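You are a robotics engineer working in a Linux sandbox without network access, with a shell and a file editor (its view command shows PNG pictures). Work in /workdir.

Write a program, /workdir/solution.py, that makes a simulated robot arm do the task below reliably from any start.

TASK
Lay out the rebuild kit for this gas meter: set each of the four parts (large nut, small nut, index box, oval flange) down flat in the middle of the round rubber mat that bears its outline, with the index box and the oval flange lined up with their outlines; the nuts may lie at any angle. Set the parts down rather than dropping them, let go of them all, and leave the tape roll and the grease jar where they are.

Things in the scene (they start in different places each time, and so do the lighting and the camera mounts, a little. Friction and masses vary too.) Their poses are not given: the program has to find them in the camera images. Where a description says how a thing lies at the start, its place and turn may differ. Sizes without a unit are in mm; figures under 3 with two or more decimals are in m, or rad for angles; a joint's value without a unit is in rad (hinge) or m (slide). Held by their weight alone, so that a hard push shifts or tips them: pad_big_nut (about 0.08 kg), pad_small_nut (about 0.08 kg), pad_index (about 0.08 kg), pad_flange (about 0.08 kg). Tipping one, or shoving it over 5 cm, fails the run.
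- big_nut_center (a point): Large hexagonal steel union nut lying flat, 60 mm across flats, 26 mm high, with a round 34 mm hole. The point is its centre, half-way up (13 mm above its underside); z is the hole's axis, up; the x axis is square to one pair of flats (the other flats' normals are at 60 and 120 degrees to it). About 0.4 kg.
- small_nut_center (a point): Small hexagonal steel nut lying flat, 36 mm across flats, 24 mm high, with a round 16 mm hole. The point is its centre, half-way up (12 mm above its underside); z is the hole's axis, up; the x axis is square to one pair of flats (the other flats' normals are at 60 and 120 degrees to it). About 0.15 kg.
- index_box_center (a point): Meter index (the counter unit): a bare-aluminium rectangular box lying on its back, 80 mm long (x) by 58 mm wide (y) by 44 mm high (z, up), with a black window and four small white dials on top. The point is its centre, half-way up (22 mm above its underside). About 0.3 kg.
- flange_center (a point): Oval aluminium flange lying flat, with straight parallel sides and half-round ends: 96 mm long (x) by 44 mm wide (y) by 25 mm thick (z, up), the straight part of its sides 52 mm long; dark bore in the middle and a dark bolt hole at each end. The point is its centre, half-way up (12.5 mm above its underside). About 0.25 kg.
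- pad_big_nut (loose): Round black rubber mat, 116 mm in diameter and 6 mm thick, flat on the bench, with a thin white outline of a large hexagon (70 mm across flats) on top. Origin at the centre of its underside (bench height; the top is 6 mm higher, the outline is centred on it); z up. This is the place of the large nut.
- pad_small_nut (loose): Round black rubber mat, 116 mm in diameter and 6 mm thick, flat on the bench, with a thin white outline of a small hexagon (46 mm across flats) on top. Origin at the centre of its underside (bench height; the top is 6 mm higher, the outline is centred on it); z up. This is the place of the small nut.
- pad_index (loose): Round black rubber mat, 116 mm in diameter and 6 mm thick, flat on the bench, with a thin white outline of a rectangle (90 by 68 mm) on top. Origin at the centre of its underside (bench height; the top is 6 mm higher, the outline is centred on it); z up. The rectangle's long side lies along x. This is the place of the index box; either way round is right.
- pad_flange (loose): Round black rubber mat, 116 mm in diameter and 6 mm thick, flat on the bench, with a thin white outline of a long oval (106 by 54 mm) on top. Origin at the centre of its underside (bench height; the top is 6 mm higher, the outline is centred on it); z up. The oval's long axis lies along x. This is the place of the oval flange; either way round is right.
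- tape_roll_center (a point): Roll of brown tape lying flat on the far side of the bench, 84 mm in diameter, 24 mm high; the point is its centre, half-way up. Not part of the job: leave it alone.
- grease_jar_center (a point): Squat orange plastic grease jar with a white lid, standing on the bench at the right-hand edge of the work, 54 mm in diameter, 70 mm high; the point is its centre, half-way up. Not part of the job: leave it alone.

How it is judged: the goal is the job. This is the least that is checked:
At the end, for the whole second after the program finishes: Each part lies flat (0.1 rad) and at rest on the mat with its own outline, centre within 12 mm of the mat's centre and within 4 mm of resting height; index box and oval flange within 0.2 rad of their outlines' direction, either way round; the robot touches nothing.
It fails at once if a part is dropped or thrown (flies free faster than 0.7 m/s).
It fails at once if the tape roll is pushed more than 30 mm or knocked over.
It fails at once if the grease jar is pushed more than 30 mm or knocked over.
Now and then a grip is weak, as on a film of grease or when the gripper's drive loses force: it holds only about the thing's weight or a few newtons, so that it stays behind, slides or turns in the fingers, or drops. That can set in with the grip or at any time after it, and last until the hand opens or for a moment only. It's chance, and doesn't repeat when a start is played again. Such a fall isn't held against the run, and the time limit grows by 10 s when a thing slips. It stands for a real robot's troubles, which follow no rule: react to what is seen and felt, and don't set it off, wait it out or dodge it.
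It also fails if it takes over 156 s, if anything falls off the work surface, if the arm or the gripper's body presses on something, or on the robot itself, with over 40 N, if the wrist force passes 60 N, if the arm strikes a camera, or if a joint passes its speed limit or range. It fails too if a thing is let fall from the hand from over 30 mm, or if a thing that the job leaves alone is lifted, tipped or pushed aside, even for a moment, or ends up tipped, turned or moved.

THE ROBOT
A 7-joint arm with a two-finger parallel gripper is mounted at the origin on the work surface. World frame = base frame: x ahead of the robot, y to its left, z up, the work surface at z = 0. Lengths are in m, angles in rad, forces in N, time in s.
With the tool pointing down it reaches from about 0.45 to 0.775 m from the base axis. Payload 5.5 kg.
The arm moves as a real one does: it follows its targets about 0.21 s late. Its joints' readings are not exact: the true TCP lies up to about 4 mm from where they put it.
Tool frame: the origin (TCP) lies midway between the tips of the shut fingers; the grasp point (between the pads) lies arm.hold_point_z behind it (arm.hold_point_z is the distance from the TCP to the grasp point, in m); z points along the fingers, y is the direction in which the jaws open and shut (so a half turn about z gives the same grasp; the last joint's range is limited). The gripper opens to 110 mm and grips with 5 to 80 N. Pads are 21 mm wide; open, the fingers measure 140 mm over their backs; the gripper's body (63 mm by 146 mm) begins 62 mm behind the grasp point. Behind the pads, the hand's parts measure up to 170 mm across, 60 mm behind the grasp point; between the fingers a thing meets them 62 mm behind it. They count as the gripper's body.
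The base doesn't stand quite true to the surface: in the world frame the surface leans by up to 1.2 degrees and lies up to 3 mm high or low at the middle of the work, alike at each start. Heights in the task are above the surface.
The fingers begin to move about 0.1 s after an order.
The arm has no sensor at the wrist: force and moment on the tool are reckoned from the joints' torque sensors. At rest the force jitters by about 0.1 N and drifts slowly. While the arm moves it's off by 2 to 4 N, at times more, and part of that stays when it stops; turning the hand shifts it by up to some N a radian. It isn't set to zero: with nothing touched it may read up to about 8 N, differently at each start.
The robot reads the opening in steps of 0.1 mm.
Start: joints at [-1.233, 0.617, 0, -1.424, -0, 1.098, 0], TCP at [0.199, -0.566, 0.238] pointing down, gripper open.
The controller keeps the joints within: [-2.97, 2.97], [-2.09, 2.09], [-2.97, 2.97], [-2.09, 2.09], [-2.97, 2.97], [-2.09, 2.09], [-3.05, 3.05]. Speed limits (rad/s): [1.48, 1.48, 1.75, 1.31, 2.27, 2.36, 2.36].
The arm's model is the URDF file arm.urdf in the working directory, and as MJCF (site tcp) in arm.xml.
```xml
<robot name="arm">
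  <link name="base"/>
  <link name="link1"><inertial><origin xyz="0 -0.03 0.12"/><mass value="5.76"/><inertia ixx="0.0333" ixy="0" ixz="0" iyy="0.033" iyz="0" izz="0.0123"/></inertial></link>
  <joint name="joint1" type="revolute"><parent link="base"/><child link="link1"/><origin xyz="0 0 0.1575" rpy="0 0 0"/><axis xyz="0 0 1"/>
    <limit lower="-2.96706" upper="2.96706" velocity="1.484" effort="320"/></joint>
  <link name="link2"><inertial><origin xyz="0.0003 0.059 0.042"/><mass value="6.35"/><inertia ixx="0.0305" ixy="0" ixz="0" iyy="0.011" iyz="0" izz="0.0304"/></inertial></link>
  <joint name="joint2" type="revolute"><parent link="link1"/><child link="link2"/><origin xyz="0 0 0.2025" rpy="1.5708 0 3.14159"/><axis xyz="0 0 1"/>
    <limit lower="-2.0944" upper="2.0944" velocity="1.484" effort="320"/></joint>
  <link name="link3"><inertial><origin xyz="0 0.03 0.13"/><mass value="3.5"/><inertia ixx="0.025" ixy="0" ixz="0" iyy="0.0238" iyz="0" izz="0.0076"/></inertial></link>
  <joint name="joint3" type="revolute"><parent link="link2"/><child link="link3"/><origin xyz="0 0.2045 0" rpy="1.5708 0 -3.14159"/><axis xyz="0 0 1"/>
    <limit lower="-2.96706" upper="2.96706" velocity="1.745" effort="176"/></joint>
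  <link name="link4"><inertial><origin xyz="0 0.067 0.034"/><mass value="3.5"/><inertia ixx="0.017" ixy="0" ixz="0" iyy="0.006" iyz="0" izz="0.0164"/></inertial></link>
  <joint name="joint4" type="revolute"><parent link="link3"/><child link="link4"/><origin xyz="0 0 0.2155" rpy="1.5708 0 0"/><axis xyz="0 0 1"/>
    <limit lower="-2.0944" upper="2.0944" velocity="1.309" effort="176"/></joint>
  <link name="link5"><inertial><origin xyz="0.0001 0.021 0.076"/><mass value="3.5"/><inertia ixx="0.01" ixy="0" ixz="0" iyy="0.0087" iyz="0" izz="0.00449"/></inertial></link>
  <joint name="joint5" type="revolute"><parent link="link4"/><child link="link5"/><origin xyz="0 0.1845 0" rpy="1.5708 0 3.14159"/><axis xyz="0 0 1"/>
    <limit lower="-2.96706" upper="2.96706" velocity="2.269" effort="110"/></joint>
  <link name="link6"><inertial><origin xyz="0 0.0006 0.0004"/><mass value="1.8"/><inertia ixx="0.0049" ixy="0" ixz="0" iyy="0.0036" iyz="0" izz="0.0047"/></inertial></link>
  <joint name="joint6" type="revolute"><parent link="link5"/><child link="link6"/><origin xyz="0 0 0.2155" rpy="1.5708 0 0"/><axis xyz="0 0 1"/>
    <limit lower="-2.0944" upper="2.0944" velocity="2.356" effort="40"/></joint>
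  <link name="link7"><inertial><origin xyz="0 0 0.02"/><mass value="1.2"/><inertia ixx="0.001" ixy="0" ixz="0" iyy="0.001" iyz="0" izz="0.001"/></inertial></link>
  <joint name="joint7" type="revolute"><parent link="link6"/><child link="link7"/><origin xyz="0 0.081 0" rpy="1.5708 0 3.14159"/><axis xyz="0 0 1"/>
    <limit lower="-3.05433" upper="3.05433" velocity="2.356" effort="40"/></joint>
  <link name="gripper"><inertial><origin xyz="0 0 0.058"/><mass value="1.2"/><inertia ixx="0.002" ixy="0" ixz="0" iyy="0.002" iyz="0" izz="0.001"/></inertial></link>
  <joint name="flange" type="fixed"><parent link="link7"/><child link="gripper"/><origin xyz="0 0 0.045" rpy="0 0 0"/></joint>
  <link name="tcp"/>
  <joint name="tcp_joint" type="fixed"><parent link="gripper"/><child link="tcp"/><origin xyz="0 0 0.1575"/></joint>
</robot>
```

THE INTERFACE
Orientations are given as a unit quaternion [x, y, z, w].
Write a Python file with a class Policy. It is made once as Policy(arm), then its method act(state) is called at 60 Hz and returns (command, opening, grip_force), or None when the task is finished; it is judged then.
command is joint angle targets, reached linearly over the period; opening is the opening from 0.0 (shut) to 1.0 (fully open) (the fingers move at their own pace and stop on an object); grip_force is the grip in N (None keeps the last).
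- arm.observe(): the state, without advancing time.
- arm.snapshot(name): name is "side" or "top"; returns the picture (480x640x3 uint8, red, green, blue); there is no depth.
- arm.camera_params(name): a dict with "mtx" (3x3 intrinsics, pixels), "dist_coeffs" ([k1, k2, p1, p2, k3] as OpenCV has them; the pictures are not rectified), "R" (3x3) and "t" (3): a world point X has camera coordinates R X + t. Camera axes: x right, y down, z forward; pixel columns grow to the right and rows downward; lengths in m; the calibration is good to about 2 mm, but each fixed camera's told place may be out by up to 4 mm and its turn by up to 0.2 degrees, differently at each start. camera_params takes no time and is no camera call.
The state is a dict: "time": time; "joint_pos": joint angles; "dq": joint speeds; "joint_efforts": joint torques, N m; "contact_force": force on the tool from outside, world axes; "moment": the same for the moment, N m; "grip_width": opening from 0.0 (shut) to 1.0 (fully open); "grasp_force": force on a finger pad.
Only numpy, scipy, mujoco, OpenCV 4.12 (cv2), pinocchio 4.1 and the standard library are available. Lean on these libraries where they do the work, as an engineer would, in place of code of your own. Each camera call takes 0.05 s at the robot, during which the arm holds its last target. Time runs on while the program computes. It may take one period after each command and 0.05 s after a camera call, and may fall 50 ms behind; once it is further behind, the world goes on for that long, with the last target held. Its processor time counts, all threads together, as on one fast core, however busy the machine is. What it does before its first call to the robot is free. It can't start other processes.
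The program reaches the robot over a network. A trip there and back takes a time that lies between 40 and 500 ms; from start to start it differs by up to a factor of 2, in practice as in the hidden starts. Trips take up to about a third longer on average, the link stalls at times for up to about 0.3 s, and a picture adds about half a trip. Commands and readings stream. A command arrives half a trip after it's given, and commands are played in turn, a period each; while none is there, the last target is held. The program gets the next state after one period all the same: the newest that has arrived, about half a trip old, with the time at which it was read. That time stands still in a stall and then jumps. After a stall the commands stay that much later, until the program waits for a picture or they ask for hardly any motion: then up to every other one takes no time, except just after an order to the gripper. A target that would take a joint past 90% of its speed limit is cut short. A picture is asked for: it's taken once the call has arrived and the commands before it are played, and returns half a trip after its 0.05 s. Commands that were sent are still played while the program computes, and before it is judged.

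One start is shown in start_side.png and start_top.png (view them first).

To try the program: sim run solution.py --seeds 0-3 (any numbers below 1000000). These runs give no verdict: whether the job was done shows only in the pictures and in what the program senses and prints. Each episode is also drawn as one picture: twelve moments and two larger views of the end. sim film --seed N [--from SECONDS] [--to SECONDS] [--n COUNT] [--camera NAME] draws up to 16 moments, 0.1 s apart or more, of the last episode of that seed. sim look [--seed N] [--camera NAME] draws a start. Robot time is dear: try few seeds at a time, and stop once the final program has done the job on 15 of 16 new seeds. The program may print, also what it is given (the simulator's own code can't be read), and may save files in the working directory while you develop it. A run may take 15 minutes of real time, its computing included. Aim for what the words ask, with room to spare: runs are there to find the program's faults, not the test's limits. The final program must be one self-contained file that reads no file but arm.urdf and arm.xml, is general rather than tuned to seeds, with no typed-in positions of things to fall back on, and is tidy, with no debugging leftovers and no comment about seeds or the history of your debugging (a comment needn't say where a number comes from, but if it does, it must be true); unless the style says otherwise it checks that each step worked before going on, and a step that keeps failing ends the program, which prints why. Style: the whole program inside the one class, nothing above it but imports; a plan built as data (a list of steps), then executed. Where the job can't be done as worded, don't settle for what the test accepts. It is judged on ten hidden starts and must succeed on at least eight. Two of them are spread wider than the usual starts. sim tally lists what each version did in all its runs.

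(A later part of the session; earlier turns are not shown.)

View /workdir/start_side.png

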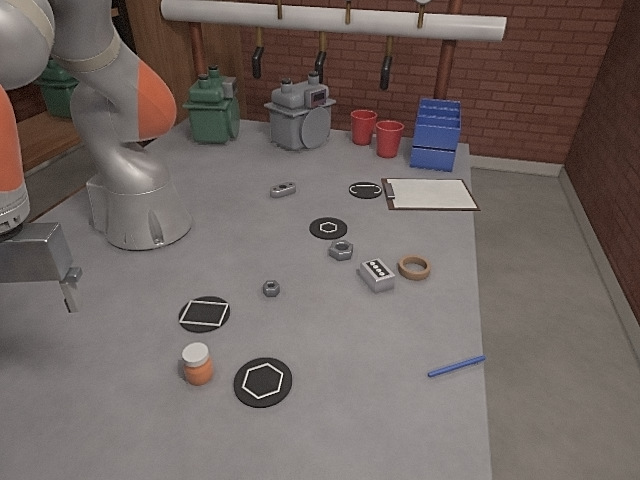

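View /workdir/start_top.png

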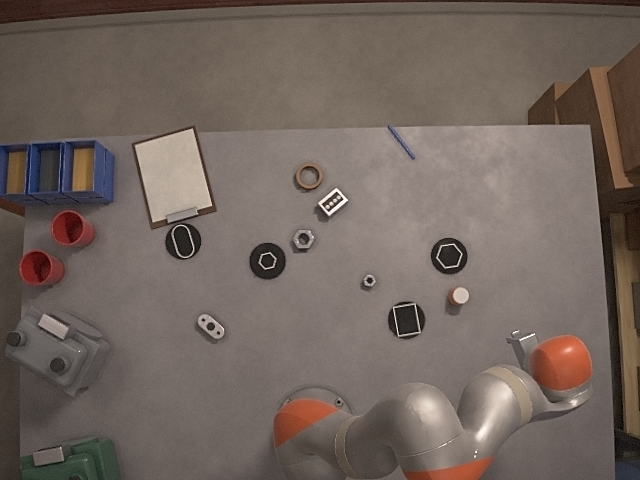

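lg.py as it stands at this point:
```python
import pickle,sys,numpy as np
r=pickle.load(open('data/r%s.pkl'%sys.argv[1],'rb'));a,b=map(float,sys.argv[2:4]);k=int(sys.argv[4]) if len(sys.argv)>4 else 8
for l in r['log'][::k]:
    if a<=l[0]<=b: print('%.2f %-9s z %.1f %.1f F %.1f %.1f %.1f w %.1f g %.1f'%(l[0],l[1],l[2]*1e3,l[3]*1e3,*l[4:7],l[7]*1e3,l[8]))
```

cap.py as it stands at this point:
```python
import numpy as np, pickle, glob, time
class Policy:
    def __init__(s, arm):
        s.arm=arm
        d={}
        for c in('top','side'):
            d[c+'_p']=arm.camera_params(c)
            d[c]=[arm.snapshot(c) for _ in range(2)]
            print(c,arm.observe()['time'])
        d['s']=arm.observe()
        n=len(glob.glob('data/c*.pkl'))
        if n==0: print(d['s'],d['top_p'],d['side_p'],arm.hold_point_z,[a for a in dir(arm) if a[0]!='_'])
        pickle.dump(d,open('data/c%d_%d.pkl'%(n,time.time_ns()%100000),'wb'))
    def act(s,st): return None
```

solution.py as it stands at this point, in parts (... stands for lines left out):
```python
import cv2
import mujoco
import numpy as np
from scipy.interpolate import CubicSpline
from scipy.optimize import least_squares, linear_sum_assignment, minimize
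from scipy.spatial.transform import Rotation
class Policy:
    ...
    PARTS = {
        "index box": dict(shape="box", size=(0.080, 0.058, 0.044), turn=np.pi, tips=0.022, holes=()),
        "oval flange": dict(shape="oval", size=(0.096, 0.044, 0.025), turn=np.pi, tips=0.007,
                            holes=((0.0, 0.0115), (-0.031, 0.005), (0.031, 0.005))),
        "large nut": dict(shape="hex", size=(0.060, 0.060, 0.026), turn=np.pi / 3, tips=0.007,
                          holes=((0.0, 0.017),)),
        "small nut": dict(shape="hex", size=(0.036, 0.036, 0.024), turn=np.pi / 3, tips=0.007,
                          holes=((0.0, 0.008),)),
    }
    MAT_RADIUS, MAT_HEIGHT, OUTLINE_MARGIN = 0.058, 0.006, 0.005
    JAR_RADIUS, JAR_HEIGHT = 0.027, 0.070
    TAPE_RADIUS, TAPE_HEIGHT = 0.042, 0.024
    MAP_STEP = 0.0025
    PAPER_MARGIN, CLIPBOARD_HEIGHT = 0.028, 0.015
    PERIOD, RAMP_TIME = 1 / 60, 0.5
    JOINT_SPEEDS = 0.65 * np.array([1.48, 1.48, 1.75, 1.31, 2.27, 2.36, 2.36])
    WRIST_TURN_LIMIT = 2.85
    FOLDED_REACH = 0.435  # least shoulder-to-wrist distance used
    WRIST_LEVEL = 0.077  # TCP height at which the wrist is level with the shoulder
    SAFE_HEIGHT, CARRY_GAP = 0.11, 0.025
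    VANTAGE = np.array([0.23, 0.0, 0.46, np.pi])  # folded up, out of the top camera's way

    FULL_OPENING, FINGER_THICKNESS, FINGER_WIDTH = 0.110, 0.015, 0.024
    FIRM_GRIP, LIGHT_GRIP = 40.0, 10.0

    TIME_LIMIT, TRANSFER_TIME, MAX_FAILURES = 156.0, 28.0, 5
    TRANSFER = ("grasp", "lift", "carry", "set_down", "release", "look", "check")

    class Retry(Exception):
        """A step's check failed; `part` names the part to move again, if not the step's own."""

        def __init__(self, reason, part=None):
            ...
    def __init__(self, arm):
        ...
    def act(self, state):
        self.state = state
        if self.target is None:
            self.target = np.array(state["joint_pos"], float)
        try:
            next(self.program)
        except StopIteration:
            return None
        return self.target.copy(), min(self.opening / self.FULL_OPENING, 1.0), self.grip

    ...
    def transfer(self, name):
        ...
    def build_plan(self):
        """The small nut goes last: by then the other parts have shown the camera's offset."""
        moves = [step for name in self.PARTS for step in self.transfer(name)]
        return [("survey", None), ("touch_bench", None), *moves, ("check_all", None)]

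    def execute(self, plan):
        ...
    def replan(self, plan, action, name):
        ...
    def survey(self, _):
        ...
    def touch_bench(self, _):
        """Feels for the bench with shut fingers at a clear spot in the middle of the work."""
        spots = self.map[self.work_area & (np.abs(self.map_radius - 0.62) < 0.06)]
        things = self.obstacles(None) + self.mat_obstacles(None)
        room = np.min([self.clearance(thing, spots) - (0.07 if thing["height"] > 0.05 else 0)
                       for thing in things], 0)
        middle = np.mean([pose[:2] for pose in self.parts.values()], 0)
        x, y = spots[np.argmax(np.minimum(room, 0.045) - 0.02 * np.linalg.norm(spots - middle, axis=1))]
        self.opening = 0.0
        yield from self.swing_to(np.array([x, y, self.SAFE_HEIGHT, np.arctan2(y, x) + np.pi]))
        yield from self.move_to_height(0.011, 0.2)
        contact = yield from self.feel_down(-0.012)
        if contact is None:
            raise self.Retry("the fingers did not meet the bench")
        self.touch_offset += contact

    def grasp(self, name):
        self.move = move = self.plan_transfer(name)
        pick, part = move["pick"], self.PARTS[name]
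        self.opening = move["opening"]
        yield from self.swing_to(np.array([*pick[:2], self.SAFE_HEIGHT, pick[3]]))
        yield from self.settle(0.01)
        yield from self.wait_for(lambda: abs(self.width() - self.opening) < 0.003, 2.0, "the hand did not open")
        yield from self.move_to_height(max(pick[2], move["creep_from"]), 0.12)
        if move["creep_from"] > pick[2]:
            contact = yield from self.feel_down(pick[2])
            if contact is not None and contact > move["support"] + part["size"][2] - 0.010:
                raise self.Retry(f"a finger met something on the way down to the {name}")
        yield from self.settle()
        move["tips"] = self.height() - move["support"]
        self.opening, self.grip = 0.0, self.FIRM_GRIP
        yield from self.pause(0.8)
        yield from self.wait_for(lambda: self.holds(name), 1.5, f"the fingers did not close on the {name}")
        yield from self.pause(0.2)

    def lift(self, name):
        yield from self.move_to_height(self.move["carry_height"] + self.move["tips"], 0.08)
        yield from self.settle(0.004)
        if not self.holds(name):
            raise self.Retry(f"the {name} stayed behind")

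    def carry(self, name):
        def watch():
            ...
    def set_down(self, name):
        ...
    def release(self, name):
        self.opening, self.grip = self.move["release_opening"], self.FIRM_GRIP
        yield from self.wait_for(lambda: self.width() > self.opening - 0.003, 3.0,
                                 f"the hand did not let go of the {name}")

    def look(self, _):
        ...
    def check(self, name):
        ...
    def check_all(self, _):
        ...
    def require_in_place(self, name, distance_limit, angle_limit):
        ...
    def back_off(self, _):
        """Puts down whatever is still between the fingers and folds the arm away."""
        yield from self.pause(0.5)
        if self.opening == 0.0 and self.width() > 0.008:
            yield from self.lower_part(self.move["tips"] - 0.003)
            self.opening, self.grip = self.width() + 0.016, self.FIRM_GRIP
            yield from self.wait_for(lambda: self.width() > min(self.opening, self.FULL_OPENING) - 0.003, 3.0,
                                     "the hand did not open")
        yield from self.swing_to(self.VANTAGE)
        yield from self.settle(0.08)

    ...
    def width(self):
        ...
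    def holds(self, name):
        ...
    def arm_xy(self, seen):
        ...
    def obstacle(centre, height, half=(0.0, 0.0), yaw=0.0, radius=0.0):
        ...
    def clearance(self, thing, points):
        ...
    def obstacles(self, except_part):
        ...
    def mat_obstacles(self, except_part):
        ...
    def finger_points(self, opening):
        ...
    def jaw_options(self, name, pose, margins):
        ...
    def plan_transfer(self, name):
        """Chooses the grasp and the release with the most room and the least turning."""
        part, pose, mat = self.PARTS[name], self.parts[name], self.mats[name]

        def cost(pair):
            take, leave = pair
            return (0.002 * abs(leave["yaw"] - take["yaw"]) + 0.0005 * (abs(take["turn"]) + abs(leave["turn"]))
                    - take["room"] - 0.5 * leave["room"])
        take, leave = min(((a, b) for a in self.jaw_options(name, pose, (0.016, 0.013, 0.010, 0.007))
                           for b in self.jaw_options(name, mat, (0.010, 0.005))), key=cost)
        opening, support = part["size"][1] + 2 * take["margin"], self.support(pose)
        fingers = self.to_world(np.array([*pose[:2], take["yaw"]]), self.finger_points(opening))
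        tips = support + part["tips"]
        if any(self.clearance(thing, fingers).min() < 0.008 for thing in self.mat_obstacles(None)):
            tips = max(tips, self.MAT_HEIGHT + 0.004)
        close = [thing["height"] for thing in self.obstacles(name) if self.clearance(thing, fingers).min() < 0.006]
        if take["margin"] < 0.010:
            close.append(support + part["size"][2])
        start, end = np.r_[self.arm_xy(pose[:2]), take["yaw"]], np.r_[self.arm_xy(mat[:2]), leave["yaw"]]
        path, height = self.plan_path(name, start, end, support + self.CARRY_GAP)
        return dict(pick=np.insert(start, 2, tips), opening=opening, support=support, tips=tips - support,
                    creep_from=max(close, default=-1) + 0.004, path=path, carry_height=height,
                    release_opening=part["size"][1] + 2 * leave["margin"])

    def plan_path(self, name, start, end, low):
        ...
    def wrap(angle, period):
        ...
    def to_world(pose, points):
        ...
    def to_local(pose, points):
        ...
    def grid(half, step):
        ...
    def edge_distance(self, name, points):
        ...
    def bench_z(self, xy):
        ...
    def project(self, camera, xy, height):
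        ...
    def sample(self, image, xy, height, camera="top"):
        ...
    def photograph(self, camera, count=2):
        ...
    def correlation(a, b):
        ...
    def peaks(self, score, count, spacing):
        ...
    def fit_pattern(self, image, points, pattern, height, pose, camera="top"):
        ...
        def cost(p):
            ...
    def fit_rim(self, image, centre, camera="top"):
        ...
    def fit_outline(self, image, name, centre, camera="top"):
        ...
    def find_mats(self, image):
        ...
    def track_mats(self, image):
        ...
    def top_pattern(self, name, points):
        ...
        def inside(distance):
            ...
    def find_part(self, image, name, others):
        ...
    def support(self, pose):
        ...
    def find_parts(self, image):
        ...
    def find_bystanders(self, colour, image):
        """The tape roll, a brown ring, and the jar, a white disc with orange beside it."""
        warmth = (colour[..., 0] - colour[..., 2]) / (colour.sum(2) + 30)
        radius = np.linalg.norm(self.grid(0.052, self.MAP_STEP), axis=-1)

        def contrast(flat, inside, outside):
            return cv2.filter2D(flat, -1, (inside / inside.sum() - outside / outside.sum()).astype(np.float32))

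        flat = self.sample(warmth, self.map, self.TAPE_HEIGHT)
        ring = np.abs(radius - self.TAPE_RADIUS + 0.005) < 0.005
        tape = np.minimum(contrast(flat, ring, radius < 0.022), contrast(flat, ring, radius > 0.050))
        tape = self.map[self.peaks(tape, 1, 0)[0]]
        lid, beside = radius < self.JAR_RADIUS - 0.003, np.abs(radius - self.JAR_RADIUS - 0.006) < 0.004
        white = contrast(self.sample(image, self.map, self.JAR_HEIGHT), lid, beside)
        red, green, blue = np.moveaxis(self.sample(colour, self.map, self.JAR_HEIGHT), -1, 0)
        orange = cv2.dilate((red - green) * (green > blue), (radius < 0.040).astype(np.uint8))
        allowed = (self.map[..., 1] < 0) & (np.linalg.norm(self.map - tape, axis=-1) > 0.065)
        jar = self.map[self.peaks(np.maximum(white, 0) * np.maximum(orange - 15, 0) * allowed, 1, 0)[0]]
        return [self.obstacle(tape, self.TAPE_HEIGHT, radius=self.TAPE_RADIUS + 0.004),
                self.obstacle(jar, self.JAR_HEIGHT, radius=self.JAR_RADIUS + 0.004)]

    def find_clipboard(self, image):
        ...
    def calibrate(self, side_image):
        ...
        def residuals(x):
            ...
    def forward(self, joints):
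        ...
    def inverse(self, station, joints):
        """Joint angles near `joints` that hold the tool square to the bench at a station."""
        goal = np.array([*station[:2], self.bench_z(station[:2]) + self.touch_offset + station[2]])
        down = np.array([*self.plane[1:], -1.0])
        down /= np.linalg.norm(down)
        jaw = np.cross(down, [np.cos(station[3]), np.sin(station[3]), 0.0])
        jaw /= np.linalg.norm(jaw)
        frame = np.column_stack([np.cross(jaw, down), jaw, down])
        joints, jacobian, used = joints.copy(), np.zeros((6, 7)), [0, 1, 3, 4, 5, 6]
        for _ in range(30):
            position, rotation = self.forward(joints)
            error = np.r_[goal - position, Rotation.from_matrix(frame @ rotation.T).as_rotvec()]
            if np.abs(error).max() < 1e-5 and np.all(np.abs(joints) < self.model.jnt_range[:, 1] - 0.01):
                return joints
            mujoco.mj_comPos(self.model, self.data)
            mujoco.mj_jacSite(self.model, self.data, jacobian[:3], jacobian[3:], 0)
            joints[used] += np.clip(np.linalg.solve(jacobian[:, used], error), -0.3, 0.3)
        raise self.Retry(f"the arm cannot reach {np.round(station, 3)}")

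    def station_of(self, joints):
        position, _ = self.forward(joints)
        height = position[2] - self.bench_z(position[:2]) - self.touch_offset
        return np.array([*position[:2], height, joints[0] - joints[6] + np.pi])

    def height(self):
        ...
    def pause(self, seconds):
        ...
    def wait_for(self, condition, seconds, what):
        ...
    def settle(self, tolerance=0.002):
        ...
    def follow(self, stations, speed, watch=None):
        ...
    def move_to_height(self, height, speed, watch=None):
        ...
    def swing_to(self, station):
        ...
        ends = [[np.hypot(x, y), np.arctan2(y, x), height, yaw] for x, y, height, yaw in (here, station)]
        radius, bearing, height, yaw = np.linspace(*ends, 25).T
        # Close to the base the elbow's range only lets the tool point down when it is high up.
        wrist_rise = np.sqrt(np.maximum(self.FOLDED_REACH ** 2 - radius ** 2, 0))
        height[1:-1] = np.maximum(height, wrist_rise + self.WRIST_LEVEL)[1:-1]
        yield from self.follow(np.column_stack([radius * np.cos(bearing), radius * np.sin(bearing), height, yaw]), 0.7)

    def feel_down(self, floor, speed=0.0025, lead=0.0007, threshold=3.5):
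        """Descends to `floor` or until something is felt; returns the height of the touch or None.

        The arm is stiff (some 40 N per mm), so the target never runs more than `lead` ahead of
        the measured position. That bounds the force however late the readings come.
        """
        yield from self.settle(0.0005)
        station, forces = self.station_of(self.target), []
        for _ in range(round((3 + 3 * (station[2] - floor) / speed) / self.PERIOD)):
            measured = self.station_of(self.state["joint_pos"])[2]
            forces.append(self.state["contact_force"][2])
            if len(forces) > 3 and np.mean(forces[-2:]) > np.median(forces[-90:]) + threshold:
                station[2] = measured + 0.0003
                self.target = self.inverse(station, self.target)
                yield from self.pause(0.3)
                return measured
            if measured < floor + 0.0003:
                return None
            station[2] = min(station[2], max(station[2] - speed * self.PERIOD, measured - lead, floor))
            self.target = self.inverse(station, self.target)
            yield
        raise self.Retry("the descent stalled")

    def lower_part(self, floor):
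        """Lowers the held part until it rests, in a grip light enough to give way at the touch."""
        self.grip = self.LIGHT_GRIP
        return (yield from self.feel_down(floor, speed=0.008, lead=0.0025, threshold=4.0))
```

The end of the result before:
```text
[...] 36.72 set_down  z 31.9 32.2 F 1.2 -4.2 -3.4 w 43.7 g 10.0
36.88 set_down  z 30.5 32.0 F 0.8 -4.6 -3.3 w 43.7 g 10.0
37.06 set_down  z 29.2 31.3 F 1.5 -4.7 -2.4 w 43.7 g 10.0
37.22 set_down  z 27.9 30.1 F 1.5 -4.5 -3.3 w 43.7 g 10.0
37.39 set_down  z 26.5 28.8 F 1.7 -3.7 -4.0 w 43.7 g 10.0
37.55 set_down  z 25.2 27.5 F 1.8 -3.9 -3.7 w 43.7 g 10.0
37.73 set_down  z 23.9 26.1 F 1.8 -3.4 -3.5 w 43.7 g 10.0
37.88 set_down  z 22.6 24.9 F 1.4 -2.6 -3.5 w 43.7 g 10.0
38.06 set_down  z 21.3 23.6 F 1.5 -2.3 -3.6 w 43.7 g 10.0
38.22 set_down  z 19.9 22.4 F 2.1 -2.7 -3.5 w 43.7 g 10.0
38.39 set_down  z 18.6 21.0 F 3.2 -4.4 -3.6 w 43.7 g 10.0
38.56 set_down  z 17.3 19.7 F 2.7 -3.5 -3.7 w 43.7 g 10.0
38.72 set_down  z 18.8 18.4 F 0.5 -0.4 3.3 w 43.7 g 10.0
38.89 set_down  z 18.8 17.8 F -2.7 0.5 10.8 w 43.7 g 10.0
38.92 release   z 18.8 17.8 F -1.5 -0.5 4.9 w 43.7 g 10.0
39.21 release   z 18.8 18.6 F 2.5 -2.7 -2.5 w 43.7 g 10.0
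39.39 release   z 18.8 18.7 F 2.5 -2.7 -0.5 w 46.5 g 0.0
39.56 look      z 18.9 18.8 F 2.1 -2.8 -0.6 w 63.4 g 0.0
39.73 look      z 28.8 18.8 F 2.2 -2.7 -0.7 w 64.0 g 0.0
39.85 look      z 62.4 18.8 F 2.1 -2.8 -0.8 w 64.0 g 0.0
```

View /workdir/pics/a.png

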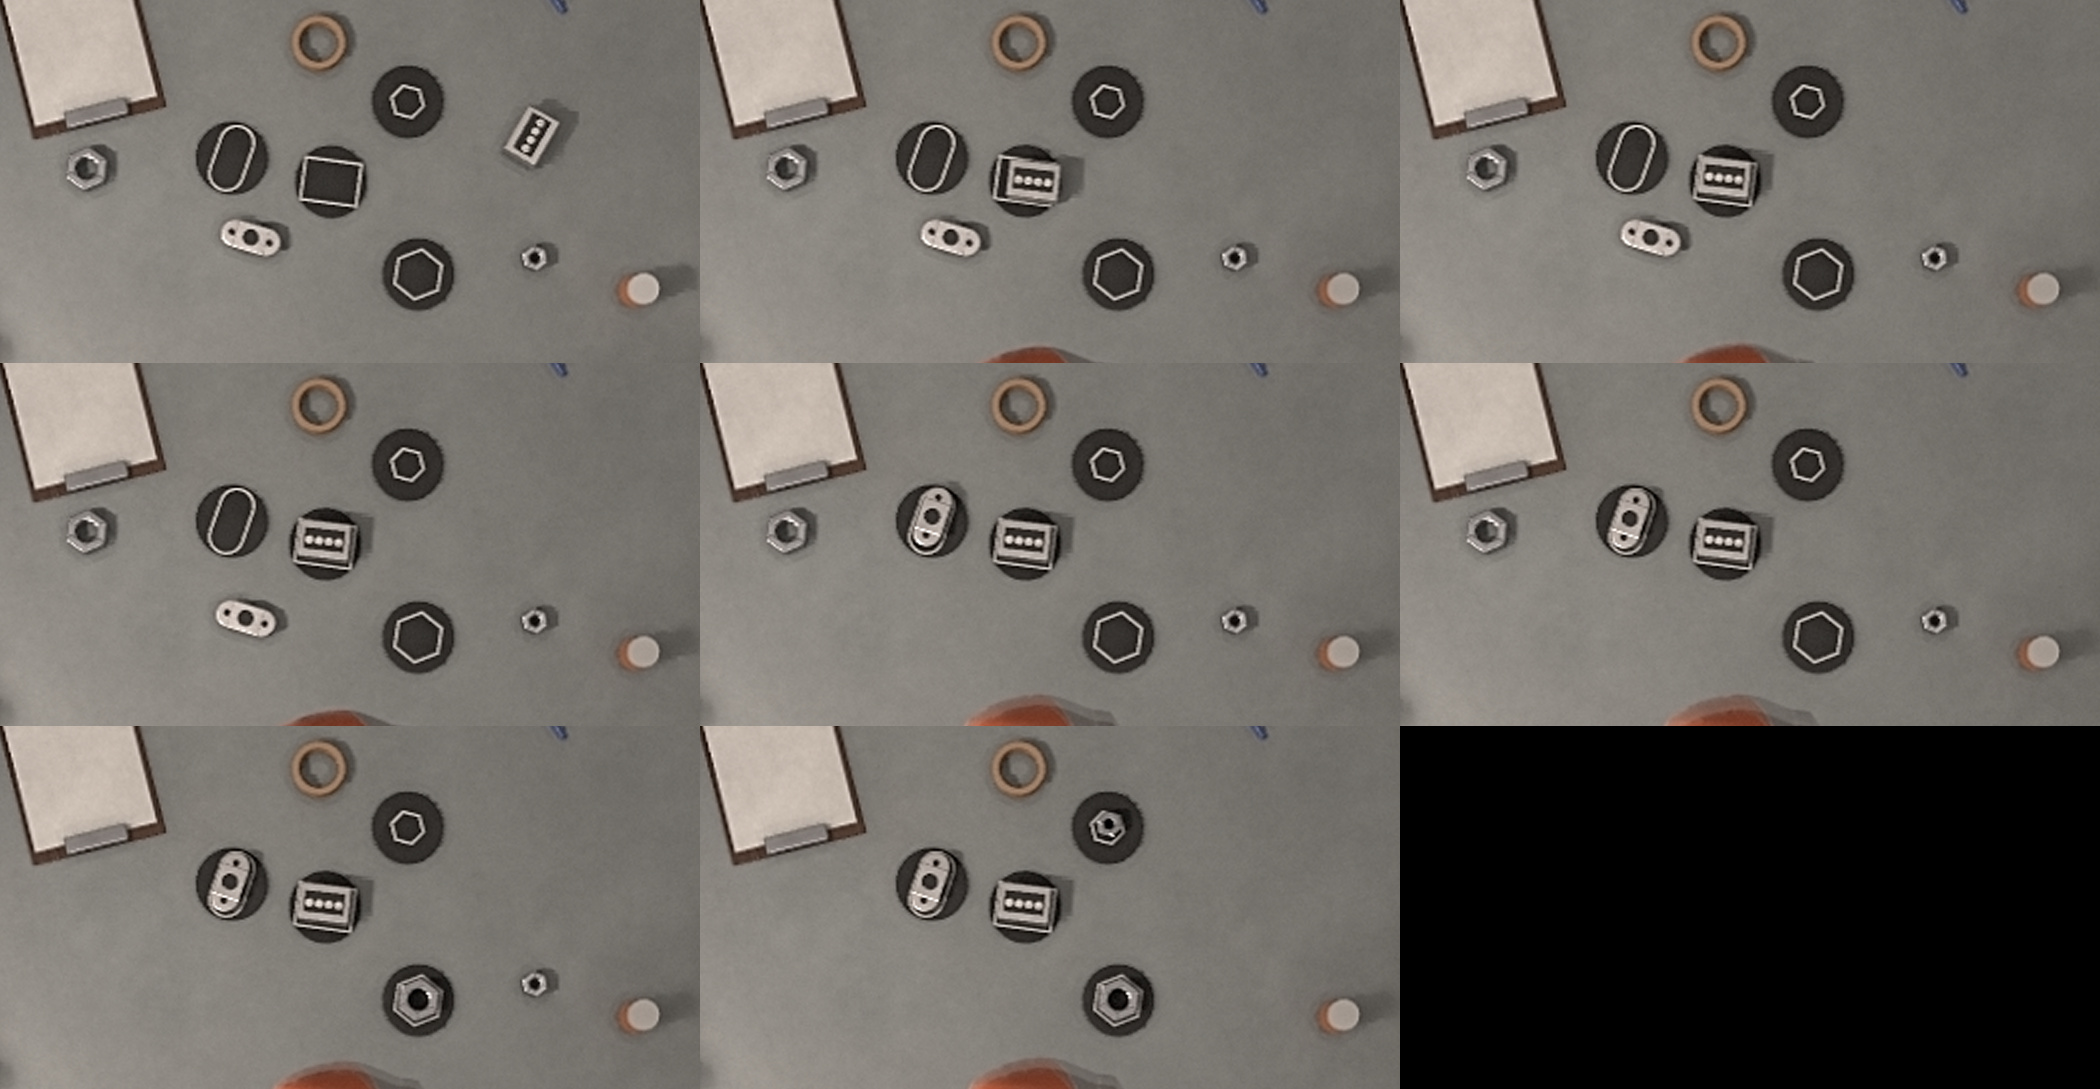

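```bash
cd /workdir; python3 lg.py 7171077 43.5 46 10; echo; python3 lg.py 7171077 53 62 12;echo; python3 - <<'E'
import pickle,numpy as np
for i in('7171077','7168799'):
    L=pickle.load(open('data/r%s.pkl'%i,'rb'))['log']
    for k in range(1,len(L)):
        if L[k-1][1] in('set_down','touch_bench') and L[k][1]!=L[k-1][1]:
            print(L[k-1][1],' '.join('%.2f/%.0f'%((l[3]-L[k-1][2])*1e3,l[6]-L[k-40][6]) for l in L[k-28:k+8:2]))
E
```

```text
43.50 grasp     z 7.0 9.4 F -6.4 -9.5 -5.8 w 76.0 g 0.0
43.67 grasp     z 7.0 7.6 F -7.0 -10.2 -5.2 w 76.0 g 0.0
43.83 grasp     z 7.0 7.1 F -7.1 -9.9 -5.0 w 61.8 g 0.0
44.00 grasp     z 7.0 7.0 F -7.5 -10.7 -2.6 w 43.6 g 39.9
44.17 grasp     z 7.0 7.0 F -7.2 -10.6 -3.9 w 43.7 g 18.7
44.33 grasp     z 7.0 7.0 F -7.4 -10.6 -3.8 w 43.7 g 18.5
44.50 grasp     z 7.0 7.0 F -7.3 -10.5 -3.9 w 43.7 g 18.5
44.67 lift      z 7.0 7.0 F -7.3 -10.5 -3.8 w 43.7 g 18.5
44.83 lift      z 9.5 7.0 F -6.9 -10.5 -5.6 w 43.7 g 18.5
45.00 lift      z 19.5 8.1 F -6.3 -11.2 -8.3 w 43.7 g 18.5
45.17 lift      z 29.5 14.0 F -5.7 -12.7 -9.0 w 43.7 g 18.5
45.33 lift      z 32.0 22.9 F -6.0 -10.0 -8.4 w 43.2 g 18.5
45.49 lift      z 32.0 29.3 F -6.6 -11.9 -6.8 w 2.4 g 0.0
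45.56 back_off  z 32.0 30.5 F -6.2 -11.6 -6.4 w 0.6 g 0.0
45.83 back_off  z 32.0 31.8 F -6.4 -11.0 -6.4 w 0.5 g 0.0
46.00 back_off  z 32.0 32.0 F -6.4 -10.8 -6.7 w 0.5 g 0.0

53.14 grasp     z 17.0 49.5 F -5.9 -9.5 -3.4 w 76.0 g 0.0
53.33 grasp     z 7.3 27.5 F -5.9 -10.1 -5.6 w 76.0 g 0.0
53.53 grasp     z 7.0 12.4 F -5.3 -10.9 -4.7 w 76.0 g 0.0
53.74 grasp     z 7.0 7.9 F -6.7 -12.1 -6.5 w 76.0 g 0.0
53.94 grasp     z 7.0 7.1 F -6.7 -12.3 -5.8 w 69.2 g 0.0
54.14 grasp     z 7.0 7.1 F -7.3 -12.4 -2.4 w 43.6 g 40.0
54.33 grasp     z 7.0 7.0 F -7.5 -12.4 -1.6 w 43.6 g 40.0
54.53 grasp     z 7.0 7.0 F -7.5 -12.4 -1.5 w 43.6 g 40.0
54.74 lift      z 7.0 7.1 F -7.5 -12.4 -1.4 w 43.6 g 40.0
54.93 lift      z 8.9 7.1 F -7.5 -12.3 -2.0 w 43.6 g 40.0
55.14 lift      z 20.7 8.4 F -6.3 -12.0 -9.4 w 43.6 g 40.0
55.33 lift      z 30.9 16.3 F -5.0 -9.6 -8.5 w 43.6 g 40.0
55.52 lift      z 32.0 26.4 F -5.1 -11.1 -7.8 w 43.6 g 40.0
55.74 carry     z 32.0 31.0 F -5.7 -12.3 -8.4 w 43.6 g 40.0
55.94 carry     z 32.0 31.8 F -6.2 -12.1 -9.4 w 43.6 g 40.0
56.13 carry     z 32.0 31.9 F -7.4 -12.0 -10.2 w 43.6 g 40.0
56.34 carry     z 32.0 31.9 F -8.4 -10.3 -8.8 w 43.6 g 40.0
56.54 carry     z 32.0 31.8 F -9.4 -5.3 -6.9 w 43.6 g 40.0
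56.74 carry     z 32.0 31.8 F -9.8 -3.8 -9.1 w 43.6 g 40.0
56.94 carry     z 32.0 31.8 F -8.4 -2.1 -8.5 w 43.6 g 40.0
57.14 carry     z 32.0 31.9 F -5.3 -0.5 -7.1 w 43.6 g 40.0
57.33 carry     z 32.0 31.9 F -6.5 2.0 -8.0 w 43.6 g 40.0
57.53 carry     z 32.0 31.9 F -4.9 2.0 -7.7 w 43.6 g 40.0
57.74 set_down  z 32.0 31.9 F -5.5 1.2 -7.9 w 43.8 g 10.0
57.94 set_down  z 31.1 31.9 F -5.3 1.5 -8.2 w 43.8 g 10.0
58.14 set_down  z 29.5 31.4 F -6.3 1.7 -7.5 w 43.8 g 10.0
58.33 set_down  z 27.9 30.1 F -6.4 1.7 -6.9 w 43.8 g 10.0
58.54 set_down  z 26.3 28.4 F -5.0 2.3 -7.0 w 43.8 g 10.0
58.74 set_down  z 24.7 26.9 F -5.6 1.3 -4.4 w 43.6 g 10.0
58.93 set_down  z 23.1 25.4 F -6.1 2.9 -4.3 w 43.7 g 10.0
59.14 set_down  z 21.5 23.8 F -5.6 1.9 -4.3 w 43.7 g 10.0
59.33 set_down  z 19.9 22.2 F -5.3 2.4 -4.7 w 43.7 g 10.0
59.54 set_down  z 18.3 20.6 F -5.0 2.1 -4.4 w 43.7 g 10.0
59.73 set_down  z 16.7 19.1 F -4.4 2.7 -4.7 w 43.7 g 10.0
59.94 set_down  z 15.1 17.4 F -3.9 2.0 -4.3 w 43.7 g 10.0
60.13 set_down  z 13.5 15.9 F -3.2 2.2 -5.2 w 43.7 g 10.0
60.34 set_down  z 11.9 14.2 F -4.5 2.8 -4.5 w 43.7 g 10.0
60.53 set_down  z 10.3 12.7 F -3.9 2.1 -5.1 w 43.7 g 10.0
60.73 set_down  z 8.7 11.1 F -4.2 1.3 -4.3 w 43.7 g 10.0
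60.93 set_down  z 7.1 9.5 F -3.6 1.0 -3.8 w 43.7 g 10.0
61.14 set_down  z 7.0 7.9 F -3.1 0.6 -3.8 w 43.7 g 10.0
61.33 release   z 7.0 7.2 F -3.0 1.1 -3.7 w 43.7 g 10.0
61.54 release   z 7.0 7.0 F -3.9 0.2 -5.7 w 58.4 g 0.0
61.71 look      z 10.4 7.0 F -3.9 0.3 -5.8 w 63.8 g 0.0
61.93 look      z 42.4 7.9 F -3.4 1.0 -6.8 w 64.0 g 0.0

touch_bench 0.04/1 0.02/1 -0.06/1 -0.18/0 -0.27/1 -0.30/6 -0.30/6 -0.30/6 -0.39/15 -0.36/17 -0.37/17 -0.36/12 -0.31/7 -0.29/4 -1.06/1 -0.99/0 -0.94/0 -0.95/0
set_down 0.93/-1 0.72/-1 0.43/-0 0.32/0 -0.01/0 -0.30/6 -0.50/11 -0.64/20 -0.78/19 -0.99/20 -1.14/19 -1.11/11 -1.05/0 -0.96/-0 -0.86/-0 -0.65/0 -0.55/0 -0.46/1
set_down 0.77/0 0.53/-0 0.25/-1 0.15/-0 -0.13/-0 -0.30/18 -0.37/21 -0.56/21 -0.75/21 -1.04/22 -1.26/21 -1.28/21 -1.22/5 -1.19/1 -0.98/1 -0.80/1 -0.64/1 -0.50/1
set_down 3.32/0 3.15/0 2.84/0 2.59/1 2.30/1 2.09/1 1.75/1 1.46/1 1.20/1 0.98/1 0.76/1 0.70/1 0.52/1 0.37/1 0.29/1 0.27/1 0.20/1 0.18/3
set_down 1.00/0 0.67/0 0.50/0 0.17/1 -0.10/0 -0.30/11 -0.35/17 -0.43/19 -0.54/20 -0.79/20 -0.97/20 -1.09/20 -1.03/13 -0.96/3 -0.86/1 -0.79/1 -0.66/1 -0.61/1
set_down 0.75/-1 0.53/-1 0.35/-1 0.09/-1 -0.07/-1 -0.30/8 -0.47/17 -0.62/20 -0.76/20 -0.93/20 -1.08/20 -1.32/20 -1.54/20 -1.53/13 -1.41/-1 -1.29/-1 -1.05/-1 -0.93/-1
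set_down 1.07/-0 0.87/-0 0.46/0 0.19/0 -0.05/1 -0.30/7 -0.38/14 -0.51/19 -0.58/19 -0.66/19 -0.64/14 -0.56/9 -0.52/5 -0.48/2 -0.44/1 -0.39/1 -0.31/1 -0.29/1
touch_bench 0.07/-0 0.00/-0 -0.08/-0 -0.19/0 -0.27/0 -0.30/5 -0.30/9 -0.34/12 -0.33/15 -0.34/13 -0.30/8 -0.31/5 -0.25/2 -0.24/0 -0.34/-0 -0.32/-0 -0.26/-0 -0.23/-0
set_down 1.07/0 0.77/0 0.49/0 0.30/1 -0.04/0 -0.30/12 -0.35/14 -0.53/17 -0.74/20 -0.85/25 -0.86/21 -0.81/15 -0.76/7 -0.74/4 -0.65/0 -0.61/0 -0.50/0 -0.42/0
set_down 1.01/0 0.74/0 0.54/0 0.18/1 -0.09/1 -0.30/5 -0.42/8 -0.70/15 -0.92/19 -1.06/23 -1.04/22 -0.98/11 -0.96/9 -0.96/9 -0.96/9 -0.96/9 -0.96/9 -0.96/9
set_down 0.91/-0 0.69/-0 0.58/-0 0.20/-0 -0.05/-0 -0.30/14 -0.45/21 -0.62/24 -0.80/24 -1.00/25 -1.20/24 -1.13/16 -1.03/1 -0.93/-1 -0.87/-1 -0.64/-2 -0.53/-1 -0.42/-1
set_down 1.04/1 0.74/2 0.47/2 0.22/2 0.04/2 -0.30/15 -0.36/22 -0.50/24 -0.73/24 -0.93/24 -1.00/24 -0.91/11 -0.86/2 -0.79/2 -0.68/2 -0.63/2 -0.41/2 -0.34/2
```

```bash
cd /workdir; python3 - <<'E'
s=open('solution.py').read()
def R(a,b):
    global s
    assert s.count(a)==1,a
    s=s.replace(a,b)
R("40.0, 10.0","40.0, 15.0")
R("156.0, 28.0, 5","156.0, 21.0, 5")
R('''        position, _ = self.forward(joints)
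        height = position[2] - self.bench_z(position[:2]) - self.touch_offset
        return np.array([*position[:2], height, joints[0] - joints[6] + np.pi])''','''        position, rotation = self.forward(joints)
        height = position[2] - self.bench_z(position[:2]) - self.touch_offset
        branch = joints[0] - joints[6] + np.pi
        yaw = branch + self.wrap(np.arctan2(rotation[1, 0], rotation[0, 0]) - branch, 2 * np.pi)
        return np.array([*position[:2], height, yaw])''')
R("lead=0.0007, threshold=3.5)","lead=0.0007, threshold=3.5, relief=0.0003)")
R("station[2] = measured + 0.0003","station[2] = measured + relief")
R("threshold=4.0))","threshold=4.0, relief=-0.0004))")
R("(some 40 N per mm)","(tens of newtons per mm)")
R('self.opening, self.grip = self.move["release_opening"], self.FIRM_GRIP','self.opening = self.move["release_opening"]')
R('self.opening, self.grip = self.width() + 0.016, self.FIRM_GRIP','self.opening = min(self.width() + 0.016, self.FULL_OPENING)')
R('''lambda: self.width() > min(self.opening, self.FULL_OPENING) - 0.003, 3.0,
                                     "the hand did not open")''','''lambda: self.width() > self.opening - 0.003, 3.0, "the hand did not open")''')
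R("min(self.opening / self.FULL_OPENING, 1.0)","self.opening / self.FULL_OPENING")
R('''        self.opening = move["opening"]''','''        self.opening, self.grip = move["opening"], self.FIRM_GRIP''')
R("self.opening, self.grip = 0.0, self.FIRM_GRIP","self.opening = 0.0")
R('''        """The small nut goes last: by then the other parts have shown the camera's offset."""
        moves = [step for name in self.PARTS for step in self.transfer(name)]''','''        """The parts that need the best aim go last, when the others have shown the camera's offset."""
        order = ("oval flange", "large nut", "index box", "small nut")
        moves = [step for name in order for step in self.transfer(name)]''')
R('''        tape = np.minimum(contrast(flat, ring, radius < 0.022), contrast(flat, ring, radius > 0.050))
        tape = self.map[self.peaks(tape, 1, 0)[0]]
''','''        tape = locate(np.minimum(contrast(flat, ring, radius < 0.022), contrast(flat, ring, radius > 0.050)),
                      0.015, "tape roll")
''')
R('''        flat = self.sample(warmth,''','''        def locate(score, least, what):
            cell = self.peaks(score, 1, 0)[0]
            if score[cell] < least:
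                raise self.Retry(f"the {what} is not visible")
            return self.map[cell]

        flat = self.sample(warmth,''')
R("jar = self.map[self.peaks(np.maximum(white, 0) * np.maximum(orange - 15, 0) * allowed, 1, 0)[0]]",'jar = locate(np.maximum(white, 0) * np.maximum(orange - 15, 0) * allowed, 1.0, "grease jar")')
open('solution.py','w').write(s)
E
cat > tp.py <<'E'
import pickle,glob,time,numpy as np,cv2
np.set_printoptions(legacy='1.25',suppress=True,precision=3)
src=open('solution.py').read().replace("            if score[cell] < least:","            print('   ',what,round(float(score[cell]),3),self.map[cell],end='')\n            if score[cell] < least:");exec(src)
class A:
    def __init__(s,d):s.d=d;s.i=0
    def camera_params(s,n):return s.d[n+'_p']
    def snapshot(s,n):s.i+=1;return s.d[n][s.i%2]
for f in sorted(glob.glob('data/c*.pkl')):
    p=Policy(A(pickle.load(open(f,'rb'))));p.survey(None);print(' clip',[(b['pose'],b['half']) for b in p.bystanders[2:]])
rng=np.random.default_rng(0);hs=[];cr=0;bad=0;t=time.time();vm=0
for it in range(40):
    pts=[]
    while len(pts)<8:
        r,b=rng.uniform(.45,.775),rng.uniform(-1.05,1.05);q=np.array([r*np.cos(b),r*np.sin(b),rng.uniform(-3,3)])
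        if all(np.linalg.norm(q[:2]-o[:2])>.115 for o in pts) and all(p.clearance(o,q[:2])>.06 for o in p.bystanders):pts.append(q)
    p.parts=dict(zip(p.PARTS,pts[:4]));p.mats=dict(zip(p.PARTS,pts[4:]));p.target=np.array([-1.233,.617,0,-1.424,0,1.098,0])
    for n in p.PARTS:
        m=p.plan_transfer(n);hs.append(m['carry_height']);cr+=m['creep_from']>0;Q=[p.target]
        def run(g):
            for _ in g:Q.append(p.target)
        try:
            run(p.swing_to(np.array([*m['pick'][:2],.11,m['pick'][3]])));run(p.move_to_height(m['pick'][2],.12));run(p.move_to_height(m['carry_height']+m['tips'],.08))
            run(p.follow(np.insert(m['path'],2,p.height(),axis=1),.25));run(p.move_to_height(.012,.1));run(p.swing_to(p.VANTAGE))
        except p.Retry as e: bad+=1;print(e,n,p.parts[n],p.mats[n])
        vm=max(vm,(np.abs(np.diff(Q,axis=0))*60/(p.JOINT_SPEEDS/.65)).max());p.parts[n]=p.mats[n]
print('bad',bad,'creep',cr,'heights',np.unique(np.round(hs,3),return_counts=True),'vmax',vm,time.time()-t)
E
OMP_NUM_THREADS=1 python3 tp.py
```

```text
    tape roll 0.096 [ 0.743 -0.003]    grease jar 22.635 [ 0.453 -0.455] clip [(array([0.769, 0.433, 0.236]), array([0.135, 0.129]))]
    tape roll 0.082 [0.77 0.02]    grease jar 10.608 [ 0.323 -0.323] clip [(array([0.774, 0.434, 0.249]), array([0.131, 0.128]))]
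    tape roll 0.093 [0.72  0.013]    grease jar 12.719 [ 0.495 -0.34 ] clip [(array([0.769, 0.431, 0.249]), array([0.137, 0.128]))]
    tape roll 0.097 [0.777 0.045]    grease jar 15.262 [ 0.385 -0.455] clip [(array([0.774, 0.433, 0.245]), array([0.13 , 0.128]))]
    tape roll 0.083 [ 0.768 -0.035]    grease jar 19.047 [ 0.422 -0.497] clip [(array([0.774, 0.432, 0.245]), array([0.13 , 0.128]))]
    tape roll 0.096 [ 0.768 -0.015]    grease jar 17.494 [ 0.36  -0.532] clip [(array([0.767, 0.431, 0.245]), array([0.138, 0.128]))]
    tape roll 0.069 [0.753 0.022]    grease jar 17.627 [ 0.415 -0.487] clip []
    tape roll 0.091 [ 0.748 -0.018]    grease jar 22.965 [ 0.365 -0.435] clip [(array([0.774, 0.433, 0.245]), array([0.13 , 0.127]))]
bad 0 creep 0 heights (array([0.025, 0.04 , 0.041, 0.042, 0.047, 0.048, 0.066, 0.086]), array([139,  11,   3,   1,   1,   2,   1,   2])) vmax 0.663025208215531 16.05646777153015
```

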